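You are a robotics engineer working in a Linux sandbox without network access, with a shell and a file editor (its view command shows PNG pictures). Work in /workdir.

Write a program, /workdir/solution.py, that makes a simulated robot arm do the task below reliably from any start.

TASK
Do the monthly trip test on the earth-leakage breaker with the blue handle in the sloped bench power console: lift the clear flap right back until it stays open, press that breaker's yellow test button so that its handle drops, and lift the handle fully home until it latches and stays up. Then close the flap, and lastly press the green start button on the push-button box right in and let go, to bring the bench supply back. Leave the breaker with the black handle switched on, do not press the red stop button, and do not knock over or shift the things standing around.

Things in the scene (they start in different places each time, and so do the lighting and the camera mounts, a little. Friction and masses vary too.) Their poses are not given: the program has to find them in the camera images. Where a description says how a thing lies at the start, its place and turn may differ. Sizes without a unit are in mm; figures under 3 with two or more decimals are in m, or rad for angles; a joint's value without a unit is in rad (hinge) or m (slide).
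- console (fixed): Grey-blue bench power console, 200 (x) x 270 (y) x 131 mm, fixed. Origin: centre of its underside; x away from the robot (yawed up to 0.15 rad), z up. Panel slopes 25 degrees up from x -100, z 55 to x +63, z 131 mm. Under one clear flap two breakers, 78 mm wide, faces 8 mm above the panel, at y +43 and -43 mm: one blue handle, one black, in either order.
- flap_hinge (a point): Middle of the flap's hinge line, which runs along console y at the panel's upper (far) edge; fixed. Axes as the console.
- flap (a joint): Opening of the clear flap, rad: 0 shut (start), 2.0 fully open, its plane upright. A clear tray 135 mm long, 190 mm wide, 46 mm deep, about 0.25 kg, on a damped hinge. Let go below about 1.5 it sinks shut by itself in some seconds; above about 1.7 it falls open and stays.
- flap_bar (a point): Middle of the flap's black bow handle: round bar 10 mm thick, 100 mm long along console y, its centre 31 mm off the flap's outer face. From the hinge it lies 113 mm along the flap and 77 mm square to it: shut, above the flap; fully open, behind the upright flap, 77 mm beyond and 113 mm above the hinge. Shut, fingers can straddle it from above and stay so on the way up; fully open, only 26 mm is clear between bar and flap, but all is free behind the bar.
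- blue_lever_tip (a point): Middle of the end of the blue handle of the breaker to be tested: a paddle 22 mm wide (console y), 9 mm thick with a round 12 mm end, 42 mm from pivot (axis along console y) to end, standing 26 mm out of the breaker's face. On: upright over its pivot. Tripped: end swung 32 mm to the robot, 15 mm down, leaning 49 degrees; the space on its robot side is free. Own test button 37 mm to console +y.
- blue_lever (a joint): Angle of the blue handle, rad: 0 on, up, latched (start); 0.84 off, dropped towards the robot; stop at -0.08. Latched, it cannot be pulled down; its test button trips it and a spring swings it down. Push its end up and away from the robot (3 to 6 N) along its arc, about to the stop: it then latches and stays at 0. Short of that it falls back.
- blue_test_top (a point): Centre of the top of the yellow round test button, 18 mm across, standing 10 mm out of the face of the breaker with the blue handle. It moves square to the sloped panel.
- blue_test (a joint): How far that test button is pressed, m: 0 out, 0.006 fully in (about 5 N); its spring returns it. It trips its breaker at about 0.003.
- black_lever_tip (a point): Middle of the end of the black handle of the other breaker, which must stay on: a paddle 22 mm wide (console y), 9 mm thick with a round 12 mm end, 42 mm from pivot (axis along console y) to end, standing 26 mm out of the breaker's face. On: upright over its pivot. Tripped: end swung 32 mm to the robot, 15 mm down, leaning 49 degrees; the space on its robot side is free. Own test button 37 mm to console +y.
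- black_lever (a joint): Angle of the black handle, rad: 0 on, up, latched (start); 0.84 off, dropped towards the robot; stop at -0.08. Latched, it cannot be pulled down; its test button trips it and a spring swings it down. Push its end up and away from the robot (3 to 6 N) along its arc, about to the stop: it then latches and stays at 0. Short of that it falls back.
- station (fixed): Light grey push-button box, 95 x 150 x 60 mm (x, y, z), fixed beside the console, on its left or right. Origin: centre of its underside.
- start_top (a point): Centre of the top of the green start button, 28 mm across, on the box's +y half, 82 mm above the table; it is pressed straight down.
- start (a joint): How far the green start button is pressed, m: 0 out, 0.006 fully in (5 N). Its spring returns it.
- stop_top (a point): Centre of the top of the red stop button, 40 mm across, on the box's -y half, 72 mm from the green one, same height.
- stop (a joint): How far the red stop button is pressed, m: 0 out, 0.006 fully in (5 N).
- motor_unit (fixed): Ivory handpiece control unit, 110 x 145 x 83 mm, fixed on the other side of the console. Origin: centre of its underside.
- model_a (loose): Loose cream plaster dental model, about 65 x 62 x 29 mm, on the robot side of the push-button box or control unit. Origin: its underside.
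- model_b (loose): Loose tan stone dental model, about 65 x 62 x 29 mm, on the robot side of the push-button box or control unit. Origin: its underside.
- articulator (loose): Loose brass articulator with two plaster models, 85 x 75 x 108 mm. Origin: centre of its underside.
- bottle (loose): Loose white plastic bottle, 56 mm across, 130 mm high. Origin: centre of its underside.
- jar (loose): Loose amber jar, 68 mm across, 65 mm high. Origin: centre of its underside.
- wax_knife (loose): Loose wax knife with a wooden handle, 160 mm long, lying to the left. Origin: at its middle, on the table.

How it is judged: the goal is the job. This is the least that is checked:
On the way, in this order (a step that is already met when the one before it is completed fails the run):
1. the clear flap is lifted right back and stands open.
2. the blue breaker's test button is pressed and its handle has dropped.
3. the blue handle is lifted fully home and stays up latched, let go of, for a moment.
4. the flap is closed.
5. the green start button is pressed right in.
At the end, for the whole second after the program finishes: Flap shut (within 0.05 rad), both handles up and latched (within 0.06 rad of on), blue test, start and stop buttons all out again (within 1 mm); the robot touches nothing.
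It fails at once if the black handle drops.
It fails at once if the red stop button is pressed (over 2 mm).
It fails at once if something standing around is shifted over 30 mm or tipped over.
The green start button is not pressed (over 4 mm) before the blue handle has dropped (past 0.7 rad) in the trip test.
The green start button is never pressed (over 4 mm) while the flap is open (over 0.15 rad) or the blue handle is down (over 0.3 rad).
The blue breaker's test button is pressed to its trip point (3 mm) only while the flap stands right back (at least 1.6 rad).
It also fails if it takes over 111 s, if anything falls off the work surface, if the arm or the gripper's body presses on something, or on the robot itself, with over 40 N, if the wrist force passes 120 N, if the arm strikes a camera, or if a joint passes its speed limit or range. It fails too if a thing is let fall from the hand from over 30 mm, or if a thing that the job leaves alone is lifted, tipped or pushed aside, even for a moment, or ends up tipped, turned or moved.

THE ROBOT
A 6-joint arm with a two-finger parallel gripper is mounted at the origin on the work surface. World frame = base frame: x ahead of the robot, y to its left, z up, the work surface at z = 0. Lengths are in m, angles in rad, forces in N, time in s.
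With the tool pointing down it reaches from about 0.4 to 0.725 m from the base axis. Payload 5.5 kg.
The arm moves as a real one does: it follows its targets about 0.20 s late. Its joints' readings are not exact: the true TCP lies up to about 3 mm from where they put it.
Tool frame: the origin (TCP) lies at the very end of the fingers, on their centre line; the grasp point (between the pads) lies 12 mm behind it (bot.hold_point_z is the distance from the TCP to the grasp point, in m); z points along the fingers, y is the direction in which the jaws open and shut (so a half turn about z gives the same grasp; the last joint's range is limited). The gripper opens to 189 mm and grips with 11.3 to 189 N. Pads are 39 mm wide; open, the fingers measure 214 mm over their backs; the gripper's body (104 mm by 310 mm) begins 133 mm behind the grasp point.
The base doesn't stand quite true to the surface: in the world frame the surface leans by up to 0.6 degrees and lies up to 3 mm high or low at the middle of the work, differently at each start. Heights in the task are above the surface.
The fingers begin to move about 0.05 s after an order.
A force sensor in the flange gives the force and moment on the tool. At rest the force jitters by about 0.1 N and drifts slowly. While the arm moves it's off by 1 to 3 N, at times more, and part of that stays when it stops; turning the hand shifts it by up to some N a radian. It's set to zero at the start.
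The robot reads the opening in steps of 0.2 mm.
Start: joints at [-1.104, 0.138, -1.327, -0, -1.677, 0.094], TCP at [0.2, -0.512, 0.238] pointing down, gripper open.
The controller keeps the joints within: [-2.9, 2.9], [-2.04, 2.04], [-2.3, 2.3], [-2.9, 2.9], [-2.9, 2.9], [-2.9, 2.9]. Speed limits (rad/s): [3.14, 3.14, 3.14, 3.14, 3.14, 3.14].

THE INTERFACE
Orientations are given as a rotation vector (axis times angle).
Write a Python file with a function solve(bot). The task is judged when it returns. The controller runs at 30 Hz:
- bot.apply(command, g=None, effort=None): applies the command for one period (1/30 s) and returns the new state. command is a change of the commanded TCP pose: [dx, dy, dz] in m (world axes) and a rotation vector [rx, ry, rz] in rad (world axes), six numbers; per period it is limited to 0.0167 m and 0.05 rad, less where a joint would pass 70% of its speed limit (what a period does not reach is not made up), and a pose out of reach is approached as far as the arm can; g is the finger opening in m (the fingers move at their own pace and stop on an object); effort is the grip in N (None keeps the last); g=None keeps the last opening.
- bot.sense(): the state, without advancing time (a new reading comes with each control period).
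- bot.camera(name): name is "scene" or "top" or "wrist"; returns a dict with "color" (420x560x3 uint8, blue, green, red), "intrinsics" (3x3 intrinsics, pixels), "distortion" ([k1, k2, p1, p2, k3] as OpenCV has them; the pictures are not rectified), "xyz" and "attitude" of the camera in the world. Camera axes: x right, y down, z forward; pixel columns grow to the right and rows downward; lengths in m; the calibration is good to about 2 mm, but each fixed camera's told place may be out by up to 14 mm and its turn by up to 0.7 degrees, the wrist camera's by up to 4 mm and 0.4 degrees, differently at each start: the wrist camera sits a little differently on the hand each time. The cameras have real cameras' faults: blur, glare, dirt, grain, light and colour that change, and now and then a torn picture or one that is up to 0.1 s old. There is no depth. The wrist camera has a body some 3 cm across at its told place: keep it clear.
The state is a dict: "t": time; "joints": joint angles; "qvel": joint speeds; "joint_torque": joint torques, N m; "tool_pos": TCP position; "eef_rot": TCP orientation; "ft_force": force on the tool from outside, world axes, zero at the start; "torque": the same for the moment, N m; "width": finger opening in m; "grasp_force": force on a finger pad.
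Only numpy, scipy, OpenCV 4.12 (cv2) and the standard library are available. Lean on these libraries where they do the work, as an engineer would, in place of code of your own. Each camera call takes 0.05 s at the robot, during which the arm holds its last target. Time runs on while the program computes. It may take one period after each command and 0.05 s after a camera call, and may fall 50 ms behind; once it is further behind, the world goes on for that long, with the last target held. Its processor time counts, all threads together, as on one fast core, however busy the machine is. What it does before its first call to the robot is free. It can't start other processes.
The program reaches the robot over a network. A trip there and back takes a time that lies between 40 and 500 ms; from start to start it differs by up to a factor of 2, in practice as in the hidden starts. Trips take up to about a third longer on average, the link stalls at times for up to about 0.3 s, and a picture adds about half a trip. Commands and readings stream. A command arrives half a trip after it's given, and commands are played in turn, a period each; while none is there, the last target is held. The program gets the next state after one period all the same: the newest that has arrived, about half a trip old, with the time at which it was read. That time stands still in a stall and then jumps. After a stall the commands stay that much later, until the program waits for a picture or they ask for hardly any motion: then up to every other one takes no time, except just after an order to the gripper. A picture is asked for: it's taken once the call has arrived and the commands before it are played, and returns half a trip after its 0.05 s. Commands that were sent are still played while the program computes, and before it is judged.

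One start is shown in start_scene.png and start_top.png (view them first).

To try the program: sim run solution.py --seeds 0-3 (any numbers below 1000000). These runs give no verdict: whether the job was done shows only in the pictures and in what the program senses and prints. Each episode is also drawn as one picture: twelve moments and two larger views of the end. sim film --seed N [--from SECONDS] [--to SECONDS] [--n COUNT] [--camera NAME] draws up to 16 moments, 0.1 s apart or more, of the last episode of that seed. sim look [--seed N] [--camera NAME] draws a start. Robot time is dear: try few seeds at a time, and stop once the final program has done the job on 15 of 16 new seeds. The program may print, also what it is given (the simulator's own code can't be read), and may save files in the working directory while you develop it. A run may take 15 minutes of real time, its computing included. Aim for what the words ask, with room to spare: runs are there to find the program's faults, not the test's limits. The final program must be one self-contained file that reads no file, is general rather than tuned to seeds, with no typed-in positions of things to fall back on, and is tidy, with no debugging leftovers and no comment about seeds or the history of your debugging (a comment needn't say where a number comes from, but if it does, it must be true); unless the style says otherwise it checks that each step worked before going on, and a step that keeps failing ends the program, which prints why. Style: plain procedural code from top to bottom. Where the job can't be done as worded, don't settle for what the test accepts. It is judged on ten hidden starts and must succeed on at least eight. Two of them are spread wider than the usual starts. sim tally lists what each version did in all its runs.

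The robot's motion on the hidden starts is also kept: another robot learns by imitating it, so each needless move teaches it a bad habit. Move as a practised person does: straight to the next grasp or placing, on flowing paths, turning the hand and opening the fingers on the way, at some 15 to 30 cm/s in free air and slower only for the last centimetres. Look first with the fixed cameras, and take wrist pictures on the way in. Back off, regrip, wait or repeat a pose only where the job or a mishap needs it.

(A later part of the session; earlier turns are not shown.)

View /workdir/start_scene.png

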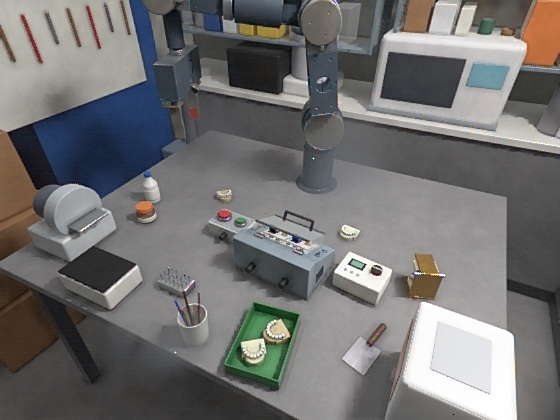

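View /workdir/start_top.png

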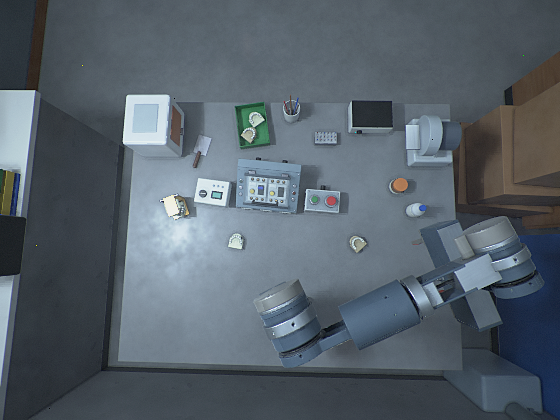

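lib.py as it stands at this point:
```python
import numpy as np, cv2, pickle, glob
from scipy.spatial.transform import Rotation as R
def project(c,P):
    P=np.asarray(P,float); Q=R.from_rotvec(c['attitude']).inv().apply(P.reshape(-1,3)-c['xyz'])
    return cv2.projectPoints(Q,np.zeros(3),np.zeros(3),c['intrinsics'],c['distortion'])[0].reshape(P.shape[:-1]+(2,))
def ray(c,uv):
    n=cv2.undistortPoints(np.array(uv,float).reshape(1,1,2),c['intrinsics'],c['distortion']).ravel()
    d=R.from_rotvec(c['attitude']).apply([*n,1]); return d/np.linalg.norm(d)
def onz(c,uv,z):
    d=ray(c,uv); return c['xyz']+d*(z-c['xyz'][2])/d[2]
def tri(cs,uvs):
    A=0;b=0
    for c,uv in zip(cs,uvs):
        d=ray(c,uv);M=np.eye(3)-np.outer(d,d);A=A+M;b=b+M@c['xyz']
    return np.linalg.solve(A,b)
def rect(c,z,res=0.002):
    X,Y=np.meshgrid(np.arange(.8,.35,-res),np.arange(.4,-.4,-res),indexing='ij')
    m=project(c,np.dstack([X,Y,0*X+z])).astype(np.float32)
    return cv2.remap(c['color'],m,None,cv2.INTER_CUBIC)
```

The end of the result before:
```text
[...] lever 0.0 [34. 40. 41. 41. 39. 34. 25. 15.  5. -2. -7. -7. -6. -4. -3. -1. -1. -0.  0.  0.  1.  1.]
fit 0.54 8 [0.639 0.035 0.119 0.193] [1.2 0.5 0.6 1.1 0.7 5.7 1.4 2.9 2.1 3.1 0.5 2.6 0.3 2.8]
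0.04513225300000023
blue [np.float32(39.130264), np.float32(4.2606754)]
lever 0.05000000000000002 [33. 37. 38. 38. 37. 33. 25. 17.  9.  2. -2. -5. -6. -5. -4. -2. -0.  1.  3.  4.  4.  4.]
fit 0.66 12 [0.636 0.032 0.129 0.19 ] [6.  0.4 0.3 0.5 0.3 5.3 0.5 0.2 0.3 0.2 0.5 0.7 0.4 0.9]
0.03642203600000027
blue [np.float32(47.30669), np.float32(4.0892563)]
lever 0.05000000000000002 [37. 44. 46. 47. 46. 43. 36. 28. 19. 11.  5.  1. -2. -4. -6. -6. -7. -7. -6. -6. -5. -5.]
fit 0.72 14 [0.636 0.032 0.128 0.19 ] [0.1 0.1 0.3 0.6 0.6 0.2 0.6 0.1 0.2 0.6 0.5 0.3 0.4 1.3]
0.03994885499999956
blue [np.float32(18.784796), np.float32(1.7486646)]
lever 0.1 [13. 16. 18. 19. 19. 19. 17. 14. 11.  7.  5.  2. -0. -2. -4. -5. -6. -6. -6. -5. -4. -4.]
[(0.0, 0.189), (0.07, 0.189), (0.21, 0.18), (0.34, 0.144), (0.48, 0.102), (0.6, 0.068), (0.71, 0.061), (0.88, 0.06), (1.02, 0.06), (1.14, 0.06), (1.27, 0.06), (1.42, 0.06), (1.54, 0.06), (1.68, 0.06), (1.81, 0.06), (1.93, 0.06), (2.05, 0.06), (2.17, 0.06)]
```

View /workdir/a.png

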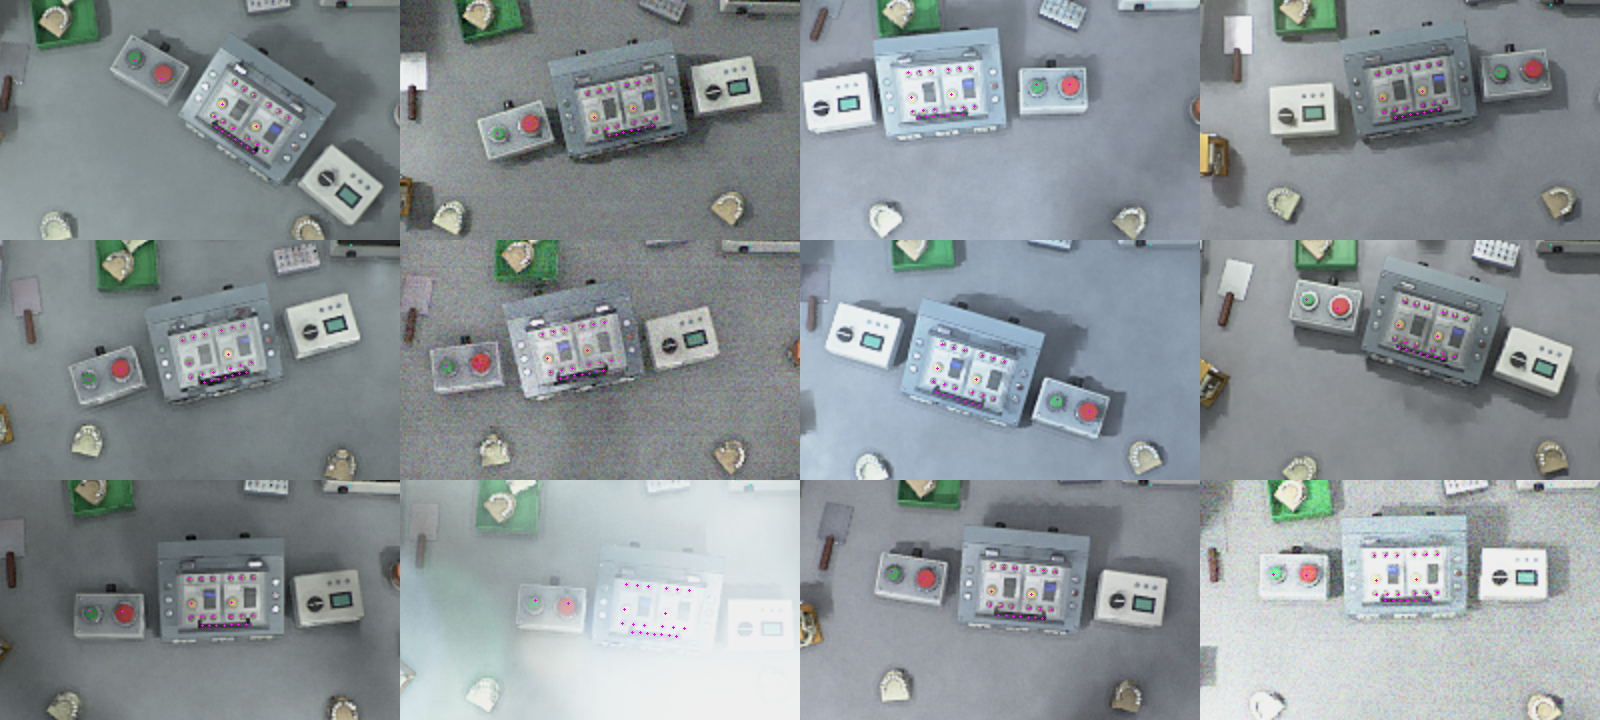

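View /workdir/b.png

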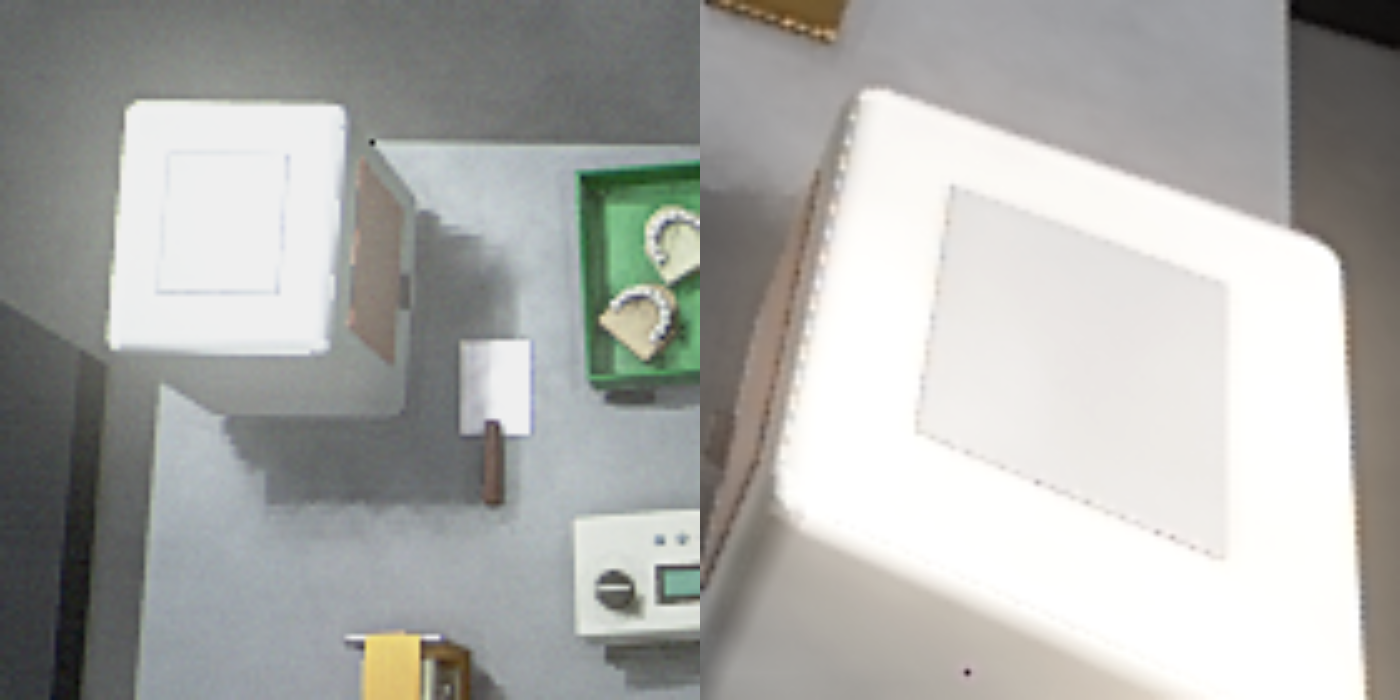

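```bash
cd /workdir; python3 -c "
from lib import *
l=pickle.load(open(sorted(glob.glob('d/st*'))[3],'rb'))
print(tri([l['top'],l['scene']],[(165.5,140),(433,297.6)]))"
cat > go.sh <<'E'
cat solution.py wrap.py > dev.py; sim run dev.py --seeds $1
E
sh go.sh 3
```

```text
[0.67684354 0.50791276 0.19693575]
seed 3: ran (35.73 s, 0.05 s of it while the program computed)
  peaks (forces smoothed over 0.04 s; joint_speed as a share of its limit): {'wrist_N': 79.31, 'joint_speed': 0.51}
  printed:
    d/run_16444742.pkl
    survey [np.float32(0.7544088), np.float32(2.078173)] 0.9777525 0.9478537
    fit 0.73 14 [0.6353 0.034  0.1241 0.1912] [1.3 1.1 1.4 1.1 1.4 1.2 0.8 0.9 0.1 0.2 0.6 0.9 0.6 1.4]
    blue [np.float32(37.065796), np.float32(2.1415138)]
    grip 0.009675 12.000030130147934 [-0.92510077  0.5419364   3.09973227]
    swing 0.009675 11.999551802873611 [-3.66012445 -6.16106942 -8.00612267]
    push 0.009600000000000001 0.004412426209737694 15.5833
    lever 0.6000000000000001 [ -1.  -2.  -5.  -8. -12. -16. -15.  -6.   8.  27.  46.  64.  77.  85.
      87.  87.  85.  79.  70.  58.  45.  32.]
    push 0.005066666666666667 0.0010710559389530906 20.3917
    lever 0.05000000000000002 [ 53.  58.  59.  59.  57.  50.  39.  28.  17.   7.   1.  -3.  -6.  -6.
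      -6.  -6.  -6.  -8. -10. -11. -11.  -8.]
    grip 0.009899999999999999 11.999667584896088 [-12.65118442  -1.15390135   2.04839939]
    swing 0.009675 11.98925793170929 [ 2.42477658  9.92489513 -2.14531138]
    box [-0.006 -0.003  0.   ] 45.907238 82.905014 0.07349683427052224
    push 0.007200000000000001 0.003394092946929911 33.1083
seed 3 drawn, picture: /workdir/pics/film_16_3.png
1 run
```

View /workdir/pics/film_16_3.png

```bash
cd /workdir; cat > pl.py <<'E'
from lib import *
import sys
np.set_printoptions(precision=1,suppress=True,linewidth=200)
log,pics=pickle.load(open(sys.argv[1],'rb'))
a,b,k=map(float,sys.argv[2:5])
for p,g,s in log[::int(k)]:
    if a<=s['t']<=b: print('%.2f'%s['t'],p*1000,s['tool_pos']*1000,s['ft_force'],'w%.1f'%(s['width']*1000),'%.0f'%s['grasp_force'],g or '', '%.2f'%np.abs(s['qvel']).max())
I=[p[1]['color'] for p in pics if p[0]=='wrist']
while len(I)%3: I.append(I[0]*0)
cv2.imwrite('a.png',np.vstack([np.hstack(I[i:i+3]) for i in range(0,len(I),3)]))
E
python3 pl.py d/run_16444742.pkl 3 36 4
```

View /workdir/a.png

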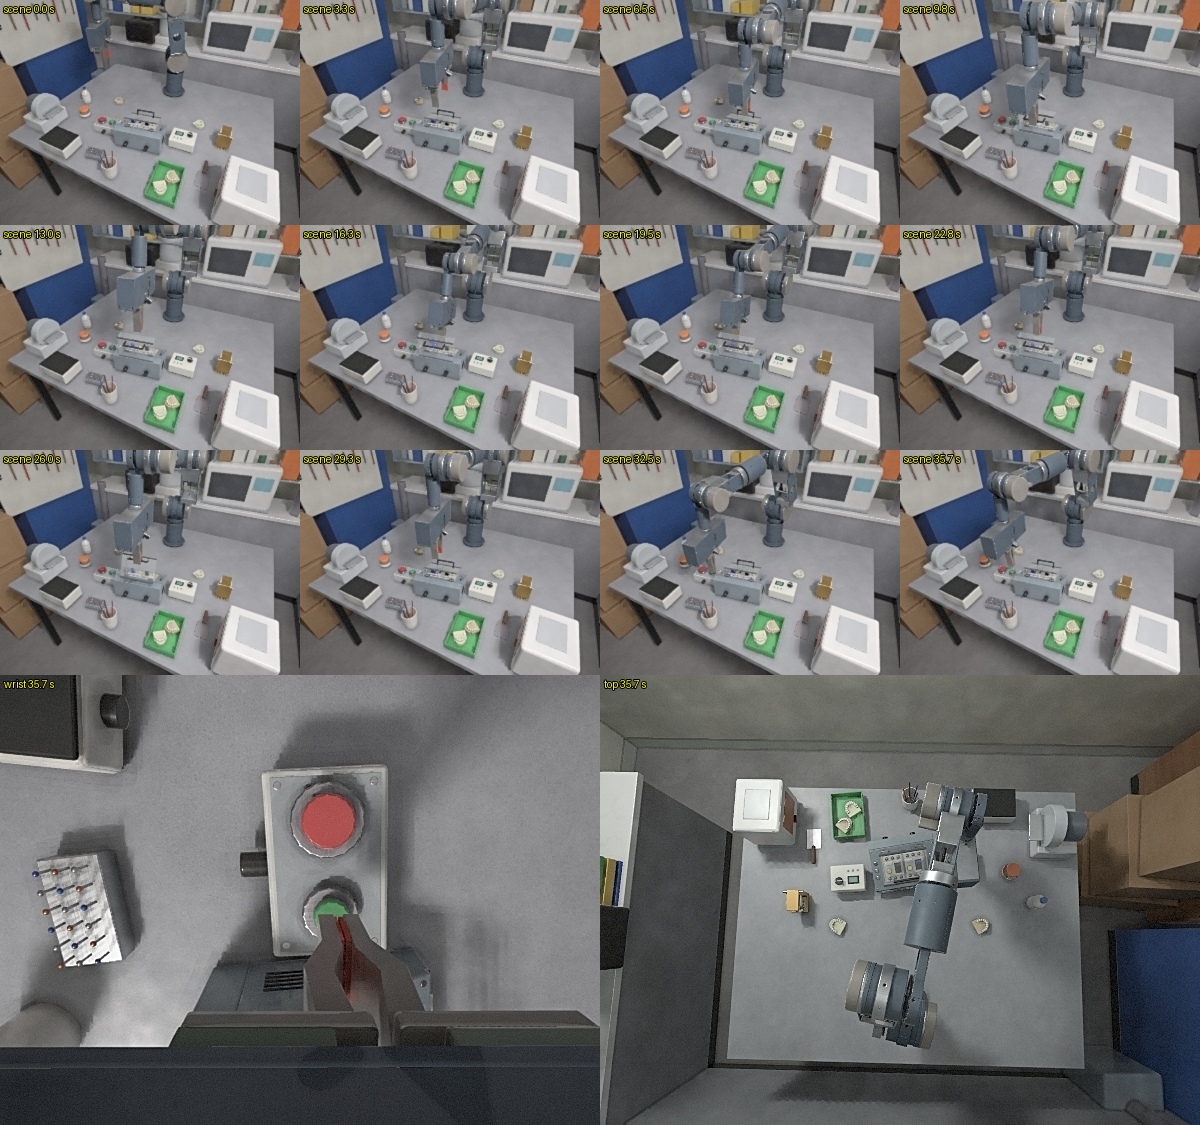

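```text
3.04 [520.7  -5.  238. ] [470.3 -80.2 237.3] [-0.9 -1.7 -0.3] w160.0 0  0.59
3.17 [520.8  -4.8 238. ] [488.7 -51.3 237.4] [ 0.4  0.4 -0.8] w160.0 0  0.53
3.31 [520.8  -4.8 238. ] [505.4 -24.5 237.3] [ 1.3  0.8 -0.1] w160.0 0  0.32
3.44 [520.8  -4.8 238. ] [514.1 -11.5 237.6] [-0.   0.6 -0.2] w160.0 0  0.12
3.58 [520.8  -4.8 238. ] [518.1  -6.9 238.2] [-1.   0.1 -0.6] w160.0 0  0.04
4.43 [520.8  -4.8 238. ] [520.8  -4.9 238.4] [-0.7 -0.5 -0.5] w160.0 0  0.00
4.58 [520.2  -4.3 235.5] [520.8  -4.9 238.4] [-0.8 -0.4 -0.4] w160.0 0 0.036 0.00
4.67 [518.   -2.7 226.5] [520.8  -4.9 238.5] [-0.9 -0.4 -0.3] w160.0 0  0.00
4.83 [515.2  -0.7 215.1] [521.   -4.9 238.5] [-0.9  0.  -0.4] w160.0 0  0.01
4.97 [512.4   1.4 203.6] [523.2  -4.1 237.8] [ 0.9 -0.1  1.6] w129.8 0  0.08
5.12 [509.6   3.5 192.1] [520.6  -2.8 228.8] [ 1.  -0.9  0. ] w88.0 0  0.23
5.25 [506.8   5.5 180.6] [516.9  -1.  217.8] [ 0.3 -1.2  0.1] w48.1 0  0.25
5.37 [504.2   7.4 169.3] [514.    0.7 207.9] [ 0.7 -0.5  0.3] w37.1 0  0.24
5.52 [503.    8.3 159. ] [510.5   2.9 194.9] [ 0.2 -0.2 -0.7] w36.0 0  0.24
5.62 [502.9   8.4 149.6] [508.3   4.5 186.3] [ 0.5 -0.6 -0.6] w36.0 0  0.23
5.77 [502.9   8.4 140.6] [505.3   6.5 173.6] [-0.1 -0.5  0.1] w36.0 0  0.20
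5.91 [502.9   8.4 135.3] [503.7   7.7 162.4] [-1.3 -0.1 -0.8] w36.0 0  0.16
6.05 [502.9   8.4 134.6] [503.2   8.1 152.3] [-0.3 -0.4  0.3] w36.0 0  0.14
6.17 [502.9   8.4 134.6] [503.2   8.2 144.8] [-0.  -0.8 -0.5] w36.0 0  0.11
6.29 [502.9   8.4 134.6] [503.3   8.2 140.2] [ 0.3 -0.5 -0.4] w36.0 0  0.06
6.44 [502.9   8.4 134.6] [503.2   8.2 137.2] [ 0.  -0.4 -0.2] w36.0 0  0.02
6.54 [502.9   8.4 134.6] [503.1   8.2 136.2] [-0.1 -0.2  0. ] w36.0 0  0.01
6.72 [502.9   8.4 134.6] [503.    8.2 135.4] [0.2 0.1 0.4] w34.9 0  0.00
6.86 [502.9   8.4 134.6] [503.    8.2 135.2] [-0.6  0.2  2. ] w9.7 13  0.00
6.98 [502.9   8.4 134.7] [503.    8.2 135.2] [-0.8  0.2  3.2] w9.7 12  0.00
7.11 [503.6   8.5 138.3] [503.    8.2 135.2] [-0.9  0.1  4.3] w9.7 12  0.00
7.25 [507.    9.2 151.3] [503.    8.2 135.1] [-0.6  0.1  5.2] w9.7 12  0.00
7.32 [512.9  10.3 167.5] [503.    8.2 135.1] [-0.9  0.2  5.4] w9.7 12  0.00
7.52 [520.7  11.8 182.8] [503.    8.2 135.6] [ 7.4  0.5 -6.8] w9.7 12  0.07
7.65 [530.4  13.7 197. ] [504.7   8.5 144.5] [ 4.6 -0.8 -5.3] w9.7 12  0.21
7.76 [541.7  15.9 209.8] [507.9   9.1 156.1] [-1.5 -0.5 -4.3] w9.7 12  0.31
7.92 [554.6  18.4 221.1] [515.3  10.5 175.3] [-12.4  -0.9   2.7] w9.7 12  0.34
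8.03 [568.7  21.1 230.7] [521.5  11.6 187.1] [-19.1  -1.    8.6] w9.9 12  0.37
8.18 [583.9  24.1 238.3] [532.2  13.6 202.4] [-25.1  -1.9  15.6] w10.6 12  0.40
8.31 [600.   27.2 244. ] [544.7  15.9 214.8] [-25.7   0.   21.7] w14.2 12  0.42
8.43 [616.6  30.4 247.5] [556.8  18.2 224.4] [-25.9  -0.   26.7] w17.8 12  0.44
8.53 [633.5  33.6 249. ] [570.6  20.5 231.8] [-15.9  -1.8  20.4] w9.9 11  0.45
8.71 [650.4  36.9 248.2] [592.1  24.5 240.7] [-6.7  0.9 10.8] w9.7 12  0.44
8.86 [667.1  40.2 245.2] [610.9  28.  245.1] [-3.7  0.5  3.7] w9.7 12  0.43
8.98 [683.3  43.3 240.2] [626.6  31.  246.7] [-1.3 -0.4  1.5] w9.7 12  0.42
9.12 [698.1  46.2 233.6] [643.6  34.1 246.7] [-1.2 -0.2  1.4] w9.7 12  0.40
9.24 [705.7  47.6 229.5] [659.3  37.1 244.7] [-1.9 -0.1  1.5] w9.7 12  0.38
9.37 [706.4  47.8 229.1] [674.5  39.9 240.8] [-1.6 -0.5  0.9] w9.7 12  0.34
9.49 [706.4  47.8 229.1] [687.6  42.4 235.6] [ 0.4 -0.9  2. ] w9.7 12  0.27
9.62 [706.4  47.8 229.1] [697.8  44.4 231. ] [-0.7 -5.7 -4.3] w9.7 12  0.14
9.78 [706.4  47.8 229.1] [702.5  45.3 228.6] [-2.7 -6.4 -7.1] w9.7 12  0.04
9.88 [706.4  47.8 229.1] [703.5  45.5 228.1] [-3.2 -6.5 -7.4] w9.7 12  0.01
10.05 [706.4  47.8 229.1] [703.9  45.6 227.9] [-3.8 -6.2 -7.9] w9.7 12  0.00
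10.17 [706.4  47.8 229.1] [704.   45.6 227.9] [-3.5 -6.2 -7.8] w9.7 12  0.00
10.29 [706.4  47.8 229.1] [704.   45.6 227.8] [-3.6 -6.4 -7.9] w9.7 12  0.00
10.43 [706.4  47.8 229.1] [704.   45.6 227.8] [-3.8 -6.1 -8. ] w9.7 12  0.00
10.57 [706.4  47.8 229.1] [704.   45.6 227.8] [-3.8 -6.1 -7.9] w9.7 12  0.00
10.69 [706.4  47.8 229.1] [704.   45.6 227.8] [-3.7 -6.3 -7.8] w9.7 12  0.00
10.82 [706.4  47.8 229.1] [704.   45.6 227.8] [-3.8 -6.3 -7.8] w9.7 12  0.00
10.98 [706.4  47.8 229.1] [704.   45.6 227.8] [-3.7 -6.2 -7.8] w9.7 12  0.00
11.08 [706.4  47.8 229.1] [704.   45.6 227.8] [-3.6 -6.1 -8. ] w9.7 12  0.00
11.25 [706.4  47.8 229.1] [704.   45.6 227.8] [-3.9 -6.1 -7.9] w9.7 12  0.00
11.33 [706.4  47.8 229.1] [704.   45.6 227.8] [-3.7 -6.2 -8. ] w9.7 12  0.00
11.50 [706.4  47.8 229.1] [704.   45.6 227.8] [-3.8 -6.1 -8. ] w9.7 12 0.022 0.00
11.64 [706.4  47.8 229.1] [704.   45.6 227.8] [-3.9 -6.1 -8. ] w9.7 12 0.022 0.00
11.78 [706.4  47.8 229.2] [705.7  47.2 228.7] [-0.3 -0.7 -0.4] w20.9 0  0.01
11.91 [706.1  47.7 233.8] [706.   47.6 229. ] [-0.  -0.6 -0.9] w21.8 0  0.00
12.05 [705.   47.5 250.5] [706.2  47.7 229. ] [-0.3 -0.6 -0.9] w22.1 0  0.00
12.18 [703.3  47.2 271.5] [706.9  47.9 230. ] [-0.6 -0.8 -1.3] w22.1 0  0.04
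12.32 [692.5  45.1 286.4] [707.8  48.  236.4] [-0.2 -0.4 -2.2] w22.1 0  0.20
12.43 [662.2  39.2 288.1] [706.4  47.8 247.2] [ 0.1 -0.7 -2.3] w22.1 0  0.34
12.57 [626.7  32.1 284.1] [704.3  47.5 265.8] [ 0.8 -0.6  5.7] w22.1 0  0.22
12.72 [600.6  25.1 266.7] [692.3  46.4 282.5] [2.7 1.2 1.7] w22.1 0  0.81
12.80 [584.9  18.2 234.9] [678.8  44.5 288.3] [ 2.7 -0.2  1. ] w22.1 0  1.28
12.98 [570.4  11.2 201.2] [639.2  36.6 290. ] [0.4 0.4 2.3] w17.1 0  1.44
13.10 [556.1   4.3 167.6] [616.4  30.6 278.5] [-1.3 -0.8  2.4] w1.8 0  1.40
13.26 [546.2  -0.8 140.1] [593.7  22.4 247. ] [-1.8 -1.6 -0.3] w0.5 0  1.30
13.38 [546.6  -1.5 126.8] [578.9  15.8 216.8] [ 0.1 -1.5  1.7] w0.5 0  1.22
13.52 [550.4  -0.8 118.3] [564.5   9.1 184.1] [-1.1 -1.4 -2.2] w0.5 0  1.05
13.65 [554.2  -0.  110. ] [554.2   4.1 156.3] [-1.2 -1.  -2.3] w0.5 0  0.63
13.79 [556.9   0.5 104.2] [551.5   2.  137.6] [-1.  -1.3  1.1] w0.5 0  0.28
13.92 [557.4   0.6 103.1] [553.    1.2 127.1] [-0.1 -0.3  0.6] w0.5 0  0.22
14.04 [557.4   0.6 103.1] [555.1   0.8 117.3] [-1.   0.2 -0.1] w0.5 0  0.16
14.17 [557.4   0.6 103.1] [556.5   0.6 109.6] [-0.2 -0.  -0.6] w0.5 0  0.09
14.31 [557.4   0.6 103.1] [557.2   0.5 105.5] [ 0.2 -0.4 -0.7] w0.5 0  0.03
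14.45 [557.6   0.6 102.6] [557.7   0.5 104.4] [-0.6  0.3  2.3] w0.5 1  0.01
14.57 [558.1   0.7 101.6] [557.8   0.5 104.1] [-0.5  1.2  3.1] w0.5 1  0.00
14.70 [558.5   0.8 100.7] [557.8   0.5 103.9] [0.2 1.4 3.1] w0.5 1  0.01
14.85 [558.9   0.9  99.7] [558.1   0.5 103.2] [0.5 1.4 4.5] w0.5 2  0.01
14.93 [559.4   1.   98.7] [558.3   0.5 102.7] [0.2 1.2 4.2] w0.5 1  0.01
14.93 [559.8   1.1  97.8] [558.3   0.5 102.7] [0.2 1.2 4.2] w0.5 1  0.01
15.25 [560.3   1.1  96.8] [558.6   0.4 100.4] [-0.7  1.6  4.5] w0.5 2  0.01
15.38 [560.7   1.2  95.8] [558.8   0.4 100.1] [-0.9  2.6  4.6] w0.5 2  0.01
15.52 [561.2   1.3  94.9] [559.1   0.4  99.4] [-1.1  3.5  4.3] w0.5 2  0.02
15.63 [561.3   1.3  94.5] [559.4   0.5  98.9] [-9.3  3.2 17.1] w0.5 9  0.01
15.78 [560.    1.1  97.5] [559.7   0.5  98.4] [-19.9   5.6  32.9] w0.5 19  0.01
15.93 [556.5   0.4 105. ] [560.    0.5  97.9] [-31.    7.3  48.7] w0.5 28  0.01
16.05 [552.7  -0.3 113.4] [560.3   0.5  97.4] [-40.6   9.   61.9] w0.5 36  0.01
16.18 [549.6  -0.9 120.1] [560.3   0.5  97.3] [-43.2   9.4  65.7] w0.5 38  0.00
16.27 [548.7  -1.1 122.1] [560.3   0.5  97.5] [-42.8   8.7  58.4] w0.5 35  0.03
16.45 [548.7  -1.1 122.1] [557.5   0.5 101.5] [ 2.2 -1.3  3.9] w0.5 2  0.13
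16.57 [548.7  -1.1 122.1] [551.2   0.3 105.5] [-0.1 -0.3 -0.5] w0.5 0  0.17
16.72 [548.7  -1.1 122.1] [547.5  -0.3 112.7] [ 0.1 -1.3  0.5] w0.5 0  0.09
16.84 [548.7  -1.1 122.1] [547.9  -0.6 118.3] [ 0.4  0.2 -0.2] w0.5 0  0.04
17.31 [548.1  -2.  122.1] [548.6  -0.9 122.3] [ 0.5  0.1 -0. ] w0.5 0  0.00
17.46 [542.5 -11.1 121.6] [548.6  -0.9 122.4] [ 0.1  0.  -0. ] w0.5 0  0.00
17.57 [531.9 -28.3 120.7] [548.6  -1.1 122.5] [ 0.1  0.7 -0.1] w0.5 0  0.01
17.73 [523.5 -42.7 118.3] [547.3  -4.  122.5] [1.4 1.2 0.3] w0.5 0  0.09
17.85 [523.2 -46.7 111.4] [542.8 -12.5 122.2] [-0.3  2.4 -0. ] w0.5 0  0.23
17.97 [526.3 -46.2 102.7] [535.3 -24.1 121.3] [ 0.2 -0.7  0.4] w0.5 0  0.29
18.13 [529.6 -45.5  95. ] [526.9 -39.7 119.7] [-0.4 -2.3  1.8] w0.5 0  0.18
18.23 [534.1 -44.7  92.2] [525.4 -43.8 116.8] [ 0.7 -1.3  1.3] w0.5 0  0.09
18.39 [539.3 -43.7  92.6] [529.5 -46.  110.1] [ 0.3 -1.3  1.7] w0.5 0  0.15
18.52 [544.4 -42.7  93.3] [531.5 -46.3 101.2] [ 0.6 -0.2 -0.5] w0.5 0  0.11
18.67 [548.8 -41.8  95.4] [533.4 -46.2  94.2] [-0.8  0.   0.4] w0.5 0  0.11
18.77 [552.5 -41.1  99. ] [533.4 -44.8  89.4] [-1.9 -0.1 -2.2] w0.5 0  0.11
18.93 [556.6 -40.3 102.3] [540.6 -42.6  90.8] [ 0.3 -0.7 -0.2] w0.5 0  0.12
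19.02 [561.2 -39.4 104.8] [544.7 -41.5  93. ] [-15.4  -5.2   7.4] w0.5 6  0.10
19.15 [565.  -38.7 106.3] [550.2 -40.3  96.3] [-9.8 -3.3  4.9] w0.5 4  0.11
19.30 [566.1 -38.5 106.7] [555.1 -39.4 100. ] [-8.4 -3.   4.1] w0.5 3  0.11
19.46 [566.1 -38.5 106.7] [560.4 -38.4 103.1] [-5.1 -3.3  0. ] w0.5 2  0.10
19.57 [566.1 -38.5 106.7] [563.  -37.9 104.2] [-6.4 -3.6 -0.4] w0.5 4  0.06
19.69 [566.1 -38.5 106.7] [565.  -37.4 104.9] [-3.4 -3.4 -3.1] w0.5 2  0.03
19.84 [566.9 -38.3 106.7] [565.6 -37.4 105.5] [-3.6 -0.3 -3.9] w0.5 2  0.02
19.98 [567.9 -38.1 106.7] [565.7 -37.7 106.1] [-4.8  1.4 -3.9] w0.5 2  0.01
20.12 [569.  -37.9 106.7] [565.8 -37.8 106.4] [-6.3  1.1 -4.6] w0.5 3  0.01
20.24 [570.  -37.7 106.7] [566.3 -37.7 106.4] [-7.7  0.8 -2.8] w0.5 3  0.02
20.39 [571.1 -37.5 106.7] [567.  -37.6 106.4] [-14.1   0.1   1.8] w0.5 7  0.02
20.52 [570.  -37.7 106.5] [567.2 -37.6 106.3] [-22.4  -0.3   9.2] w0.5 11  0.02
20.64 [564.3 -38.8 106.7] [567.3 -37.6 106.2] [-31.2  -1.   17.1] w0.5 16  0.02
20.78 [556.5 -40.3 116.4] [567.4 -37.6 106.1] [-37.   -1.6  22.7] w0.5 19  0.00
20.91 [551.3 -41.3 129.6] [567.4 -37.6 106.2] [-34.9  -1.6  16. ] w0.5 18  0.02
21.05 [550.2 -41.5 132.7] [566.9 -37.6 110.6] [-4.7 -0.7 -7.1] w0.5 2  0.15
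21.19 [550.2 -41.5 132.8] [562.3 -38.7 121.3] [1.2 0.3 0.3] w0.5 0  0.19
21.32 [550.2 -41.5 132.8] [555.5 -40.1 128.3] [-0.3  0.   0.2] w0.5 0  0.13
21.43 [550.2 -41.5 132.8] [552.2 -41.1 131.2] [ 0.  -0.2 -0.1] w0.5 0  0.05
21.96 [550.4 -41.3 133.3] [550.  -42.1 132.9] [ 0.2 -0.5 -0.2] w0.5 0  0.00
22.09 [554.5 -36.1 144.5] [550.  -42.1 132.9] [ 0.2 -0.3 -0.2] w0.5 0  0.00
22.23 [565.  -23.  172.9] [549.9 -42.1 132.9] [ 0.5 -0.4  0.1] w0.5 0  0.01
22.32 [576.8  -8.2 205.1] [548.7 -41.8 133.1] [-2.2 -1.3 -2.5] w5.4 0  0.11
22.49 [588.7   6.7 237.2] [554.7 -33.8 149.2] [-0.9 -0.7  0.2] w21.4 0  0.53
22.59 [602.   21.  267.5] [560.7 -26.9 164.6] [-0.5 -1.8 -1.2] w21.8 0  0.63
22.73 [626.9  31.8 283.5] [571.  -14.1 192.5] [ 0.3 -0.3 -0.1] w22.1 0  0.87
22.88 [662.4  39.2 286.3] [583.3   0.7 225.1] [-0.6 -1.1 -1.2] w22.1 0  1.02
23.01 [694.4  45.4 284.7] [597.   14.6 255.2] [-0.6 -0.9  0.6] w22.1 0  1.16
23.16 [707.3  47.9 271.1] [622.3  27.5 278.2] [-1.3 -0.7  1.2] w22.1 0  1.39
23.24 [709.   48.3 254.6] [641.5  33.1 284.7] [-0.8  0.4  0.9] w22.1 0  1.55
23.41 [709.7  48.4 244.1] [680.1  41.8 286.5] [ 3.4 -0.1  1.7] w22.1 0  1.22
23.55 [710.3  48.5 234.8] [698.5  45.7 274.7] [ 2.5 -0.2  1. ] w22.1 0  0.36
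23.69 [710.8  48.6 227.9] [704.8  46.9 261.7] [-1.1 -0.7 -2.3] w22.1 0  0.17
23.80 [710.9  48.6 226.2] [710.   47.8 255.1] [0.8 0.1 0.2] w22.1 0  0.17
23.96 [710.9  48.6 226.2] [710.8  48.4 240.1] [ 0.4 -0.3 -0.2] w22.1 0  0.19
24.07 [710.9  48.6 226.2] [710.8  48.5 231.1] [ 0.7  0.2 -1.8] w22.1 0  0.12
24.23 [710.9  48.6 226.2] [710.7  48.6 226. ] [-0.7 -0.3 -0.7] w22.1 0  0.04
24.33 [710.9  48.6 226.2] [710.8  48.5 225.9] [-0.5  0.2 -0.2] w22.1 0  0.01
24.49 [710.9  48.6 226.2] [710.9  48.5 226.3] [-0.2 -0.3  0.1] w22.1 0  0.00
24.58 [710.9  48.6 226.2] [711.   48.5 226.4] [-0.1 -0.3 -0. ] w22.1 0  0.00
24.73 [710.9  48.6 226.2] [710.   48.3 226.4] [-12.9  -1.2   1.5] w9.9 12  0.00
24.89 [710.7  48.6 226.3] [710.   48.3 226.4] [-13.1  -1.2   1.2] w9.9 12  0.00
25.01 [705.7  47.6 229.3] [710.   48.3 226.4] [-13.   -1.2   1.6] w9.9 12  0.00
25.16 [692.4  45.  236.3] [710.   48.3 226.4] [-13.1  -1.1   1.3] w9.9 12  0.00
25.29 [676.5  42.  242.6] [709.7  48.3 226.5] [-0.1  0.  -3.5] w9.7 12  0.04
25.42 [660.1  38.8 246.8] [706.3  47.7 228.8] [-0.2 -2.3 -7.7] w9.7 12  0.15
25.56 [643.2  35.5 248.8] [696.   45.8 235. ] [ 1.3 -7.  -7.6] w9.7 12  0.26
25.69 [626.3  32.3 248.6] [682.1  43.2 241.6] [  3.  -11.6  -4.7] w9.7 12  0.31
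25.82 [609.5  29.  246.3] [666.7  40.4 246.8] [ 4.4 -9.9 -0.5] w9.7 12  0.36
25.95 [593.1  25.8 241.8] [650.4  37.6 249.8] [ 4.3 -7.4  1.1] w9.7 12  0.39
26.10 [577.4  22.8 235.3] [630.1  34.  250.3] [ 2.8 -3.3  0.8] w9.7 12  0.42
26.23 [562.6  19.9 226.8] [614.3  31.2 248.6] [ 1.8 -3.5  1.1] w9.7 12  0.43
26.34 [549.   17.3 216.5] [599.9  28.5 245.3] [ 2.  -2.9  0.8] w9.7 12  0.44
26.46 [536.7  14.9 204.6] [585.9  26.  240.4] [ 1.7 -1.2  0.7] w9.7 12  0.44
26.63 [526.1  12.9 191.1] [566.1  22.3 230.2] [ 0.6 -0.8 -0.1] w9.7 12  0.44
26.77 [517.2  11.1 176.4] [552.2  19.7 220.3] [ 0.9 -0.9  0.2] w9.7 12  0.42
26.89 [510.2   9.8 160.7] [540.5  17.5 209.4] [ 1.  -0.9  0. ] w9.7 12  0.41
27.02 [505.3   8.8 145.4] [529.5  15.5 196.4] [ 0.4 -1.6 -0.3] w9.7 12  0.38
27.17 [503.5   8.5 138. ] [519.6  13.6 181.1] [-0.3 -1.9 -0.1] w9.7 12  0.35
27.27 [503.3   8.5 137.3] [513.8  12.6 169.5] [-1.1 -2.2 -0.1] w9.7 12  0.32
27.41 [503.3   8.5 137.3] [507.8  11.4 153.5] [-0.7  3.8 -1.6] w9.7 12  0.23
27.56 [503.3   8.5 137.3] [504.7  10.7 142.6] [ 0.9 10.4 -3.8] w9.7 12  0.09
27.67 [503.3   8.5 137.3] [504.   10.5 139.7] [ 1.8  9.7 -2.2] w9.7 12  0.04
27.81 [503.3   8.5 137.3] [503.7  10.5 138.4] [ 2.   9.8 -2.2] w9.7 12 0.03 0.01
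27.94 [503.3   8.5 137.3] [503.7  10.5 138.1] [ 2.1  9.7 -1.8] w9.7 12 0.03 0.00
28.09 [503.3   8.5 137.3] [503.5   9.4 138. ] [-0.3 -0.7 -0.5] w25.9 0 0.03 0.01
28.19 [503.3   8.5 137.7] [503.5   8.9 138. ] [ 0.1 -0.7 -0.3] w29.5 0  0.01
28.36 [503.3   8.5 145.1] [503.6   8.5 138. ] [-0.  -0.5 -0.3] w29.9 0  0.00
28.48 [503.3   8.4 164. ] [503.6   8.3 138. ] [ 0.3 -0.3 -0.4] w29.9 0  0.00
28.60 [504.1   7.1 184.3] [503.5   8.3 138. ] [ 1.9 -0.3 -0.5] w36.4 0  0.02
28.75 [513.2  -7.5 194.8] [499.9   7.8 143.5] [ 0.4 -0.3 -2.1] w49.5 0  0.17
28.89 [531.5 -37.1 194.2] [501.7   8.1 160. ] [ 0.1  0.7 -1.8] w50.0 0  0.26
29.02 [551.2 -68.8 192. ] [504.7   5.7 179.4] [-1.1  1.7  0.7] w50.0 0  0.32
29.16 [ 570.8 -100.4  189.9] [513.6  -6.9 192.5] [-1.1  1.8  0.6] w50.0 0  0.36
29.27 [ 590.5 -132.1  187.7] [526.6 -27.3 195.8] [-0.1  0.5  1. ] w50.0 0  0.41
29.42 [ 607.4 -159.4  185.8] [545.8 -58.  195.6] [ 0.6 -0.   0.9] w50.0 0  0.48
29.56 [ 613.7 -169.5  185.1] [566.3 -90.9 193.9] [-0.5  0.5 -0.1] w50.0 0  0.55
29.68 [ 614.  -170.   185.1] [ 584.5 -120.3  192.2] [ 1.  -0.5 -1.3] w50.0 0  0.59
29.80 [ 614.  -170.   185.1] [ 599.2 -144.6  190.4] [ 1.5 -1.8 -1.1] w50.0 0  0.48
29.91 [ 614.  -170.   185.1] [ 607.7 -159.4  189.1] [ 2.8 -3.4  0.2] w50.0 0  0.26
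30.08 [ 614.  -170.   185.1] [ 612.8 -168.   187.4] [ 0.2 -0.7 -0.5] w50.0 0  0.06
30.20 [ 614.  -170.   185.1] [ 613.6 -169.3  186.6] [-0.1 -0.8 -0.4] w50.0 0  0.02
30.73 [ 613.8 -170.1  182.6] [ 614.  -170.1  185.6] [ 0.2 -0.5 -0.6] w50.0 0  0.00
30.87 [ 612.7 -170.6  168.8] [ 614.  -170.1  185.5] [ 0.  -0.3 -0.7] w50.0 0  0.00
30.99 [ 611.2 -171.4  147.9] [ 614.  -170.1  185.5] [-0.1 -0.3 -0.4] w50.0 0  0.00
31.13 [ 609.6 -172.2  126.7] [ 615.3 -170.6  183.3] [ 1.2 -0.6  3.7] w19.8 0  0.16
31.27 [ 608.3 -172.8  107.9] [ 614.  -171.1  167.7] [ 0.1  0.  -0.2] w1.4 0  0.30
31.38 [ 608.  -173.    95.9] [ 612.2 -171.5  150.9] [ 1.4  0.1 -0.5] w0.5 0  0.32
31.52 [ 608.  -173.    86.7] [ 610.4 -172.3  129.6] [ 0.5  1.2 -1.2] w0.5 0  0.30
31.66 [ 608.  -173.    80.4] [ 609.1 -172.8  112.3] [-0.1 -0.3 -0.7] w0.5 0  0.23
31.80 [ 608.  -173.    79.1] [ 608.8 -173.1   99.9] [-0.3 -0.5 -1.1] w0.5 0  0.16
31.93 [ 608.  -173.    79.1] [ 608.9 -173.3   91.1] [ 0.4 -0.8 -1.5] w0.5 0  0.12
32.07 [ 608.  -173.    79.1] [ 608.4 -173.2   84.2] [ 0.2 -0.4 -1.2] w0.5 0  0.06
32.19 [ 608.  -173.    79.1] [ 608.2 -173.2   81.3] [-0.1  0.1  1. ] w0.5 1  0.02
32.33 [ 608. -173.   78.] [ 608.3 -173.2   80.3] [-0.1 -0.4  1.4] w0.5 1  0.01
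32.47 [ 608. -173.   77.] [ 608.2 -173.2   79.9] [ 0.3 -0.2  2.2] w0.5 1  0.00
32.60 [ 608.  -173.    75.9] [ 608.2 -173.2   79.4] [ 1.  -0.7  2.6] w0.5 1  0.01
32.72 [ 608.  -173.    74.8] [ 608.3 -173.2   78.6] [ 1.5 -0.1  3.3] w0.5 2  0.01
32.83 [ 608.  -173.    73.8] [ 608.3 -173.2   77.7] [2.  0.1 3.8] w0.5 2  0.01
32.99 [ 608.  -173.    72.7] [ 608.3 -173.2   76.5] [2.9 0.2 4.4] w0.5 2  0.01
33.14 [ 608.  -173.    71.9] [ 608.3 -173.2   75.7] [ 1.1  2.2 15.4] w0.5 7  0.00
33.26 [ 608.  -173.    76.6] [ 608.3 -173.2   75.5] [-1.8  3.8 26.9] w0.5 13  0.00
33.40 [ 608.  -173.    93.3] [ 608.4 -173.2   75.3] [-5.4  5.  40.4] w0.5 20  0.00
33.52 [ 608.  -173.   113.5] [ 608.4 -173.2   75.2] [-5.7  5.2 42.3] w0.5 21  0.00
33.64 [ 608. -173.  124.] [ 608.3 -173.2   75.4] [ 6.8  2.1 29.6] w0.5 16  0.04
33.75 [ 608.  -173.   125.1] [ 604.8 -172.5   79.6] [ 2.8 -1.4 -1.1] w0.5 1  0.24
33.92 [ 608.  -173.   125.1] [ 605.1 -172.5  103.5] [ 0.5 -0.9 -0.1] w0.5 0  0.22
34.07 [ 608.  -173.   125.1] [ 607.1 -172.9  118. ] [ 1.2 -0.5  0.9] w0.5 0  0.10
34.18 [ 608.  -173.   125.1] [ 607.5 -173.   122.5] [ 0.5 -0.5  0.2] w0.5 0  0.04
```

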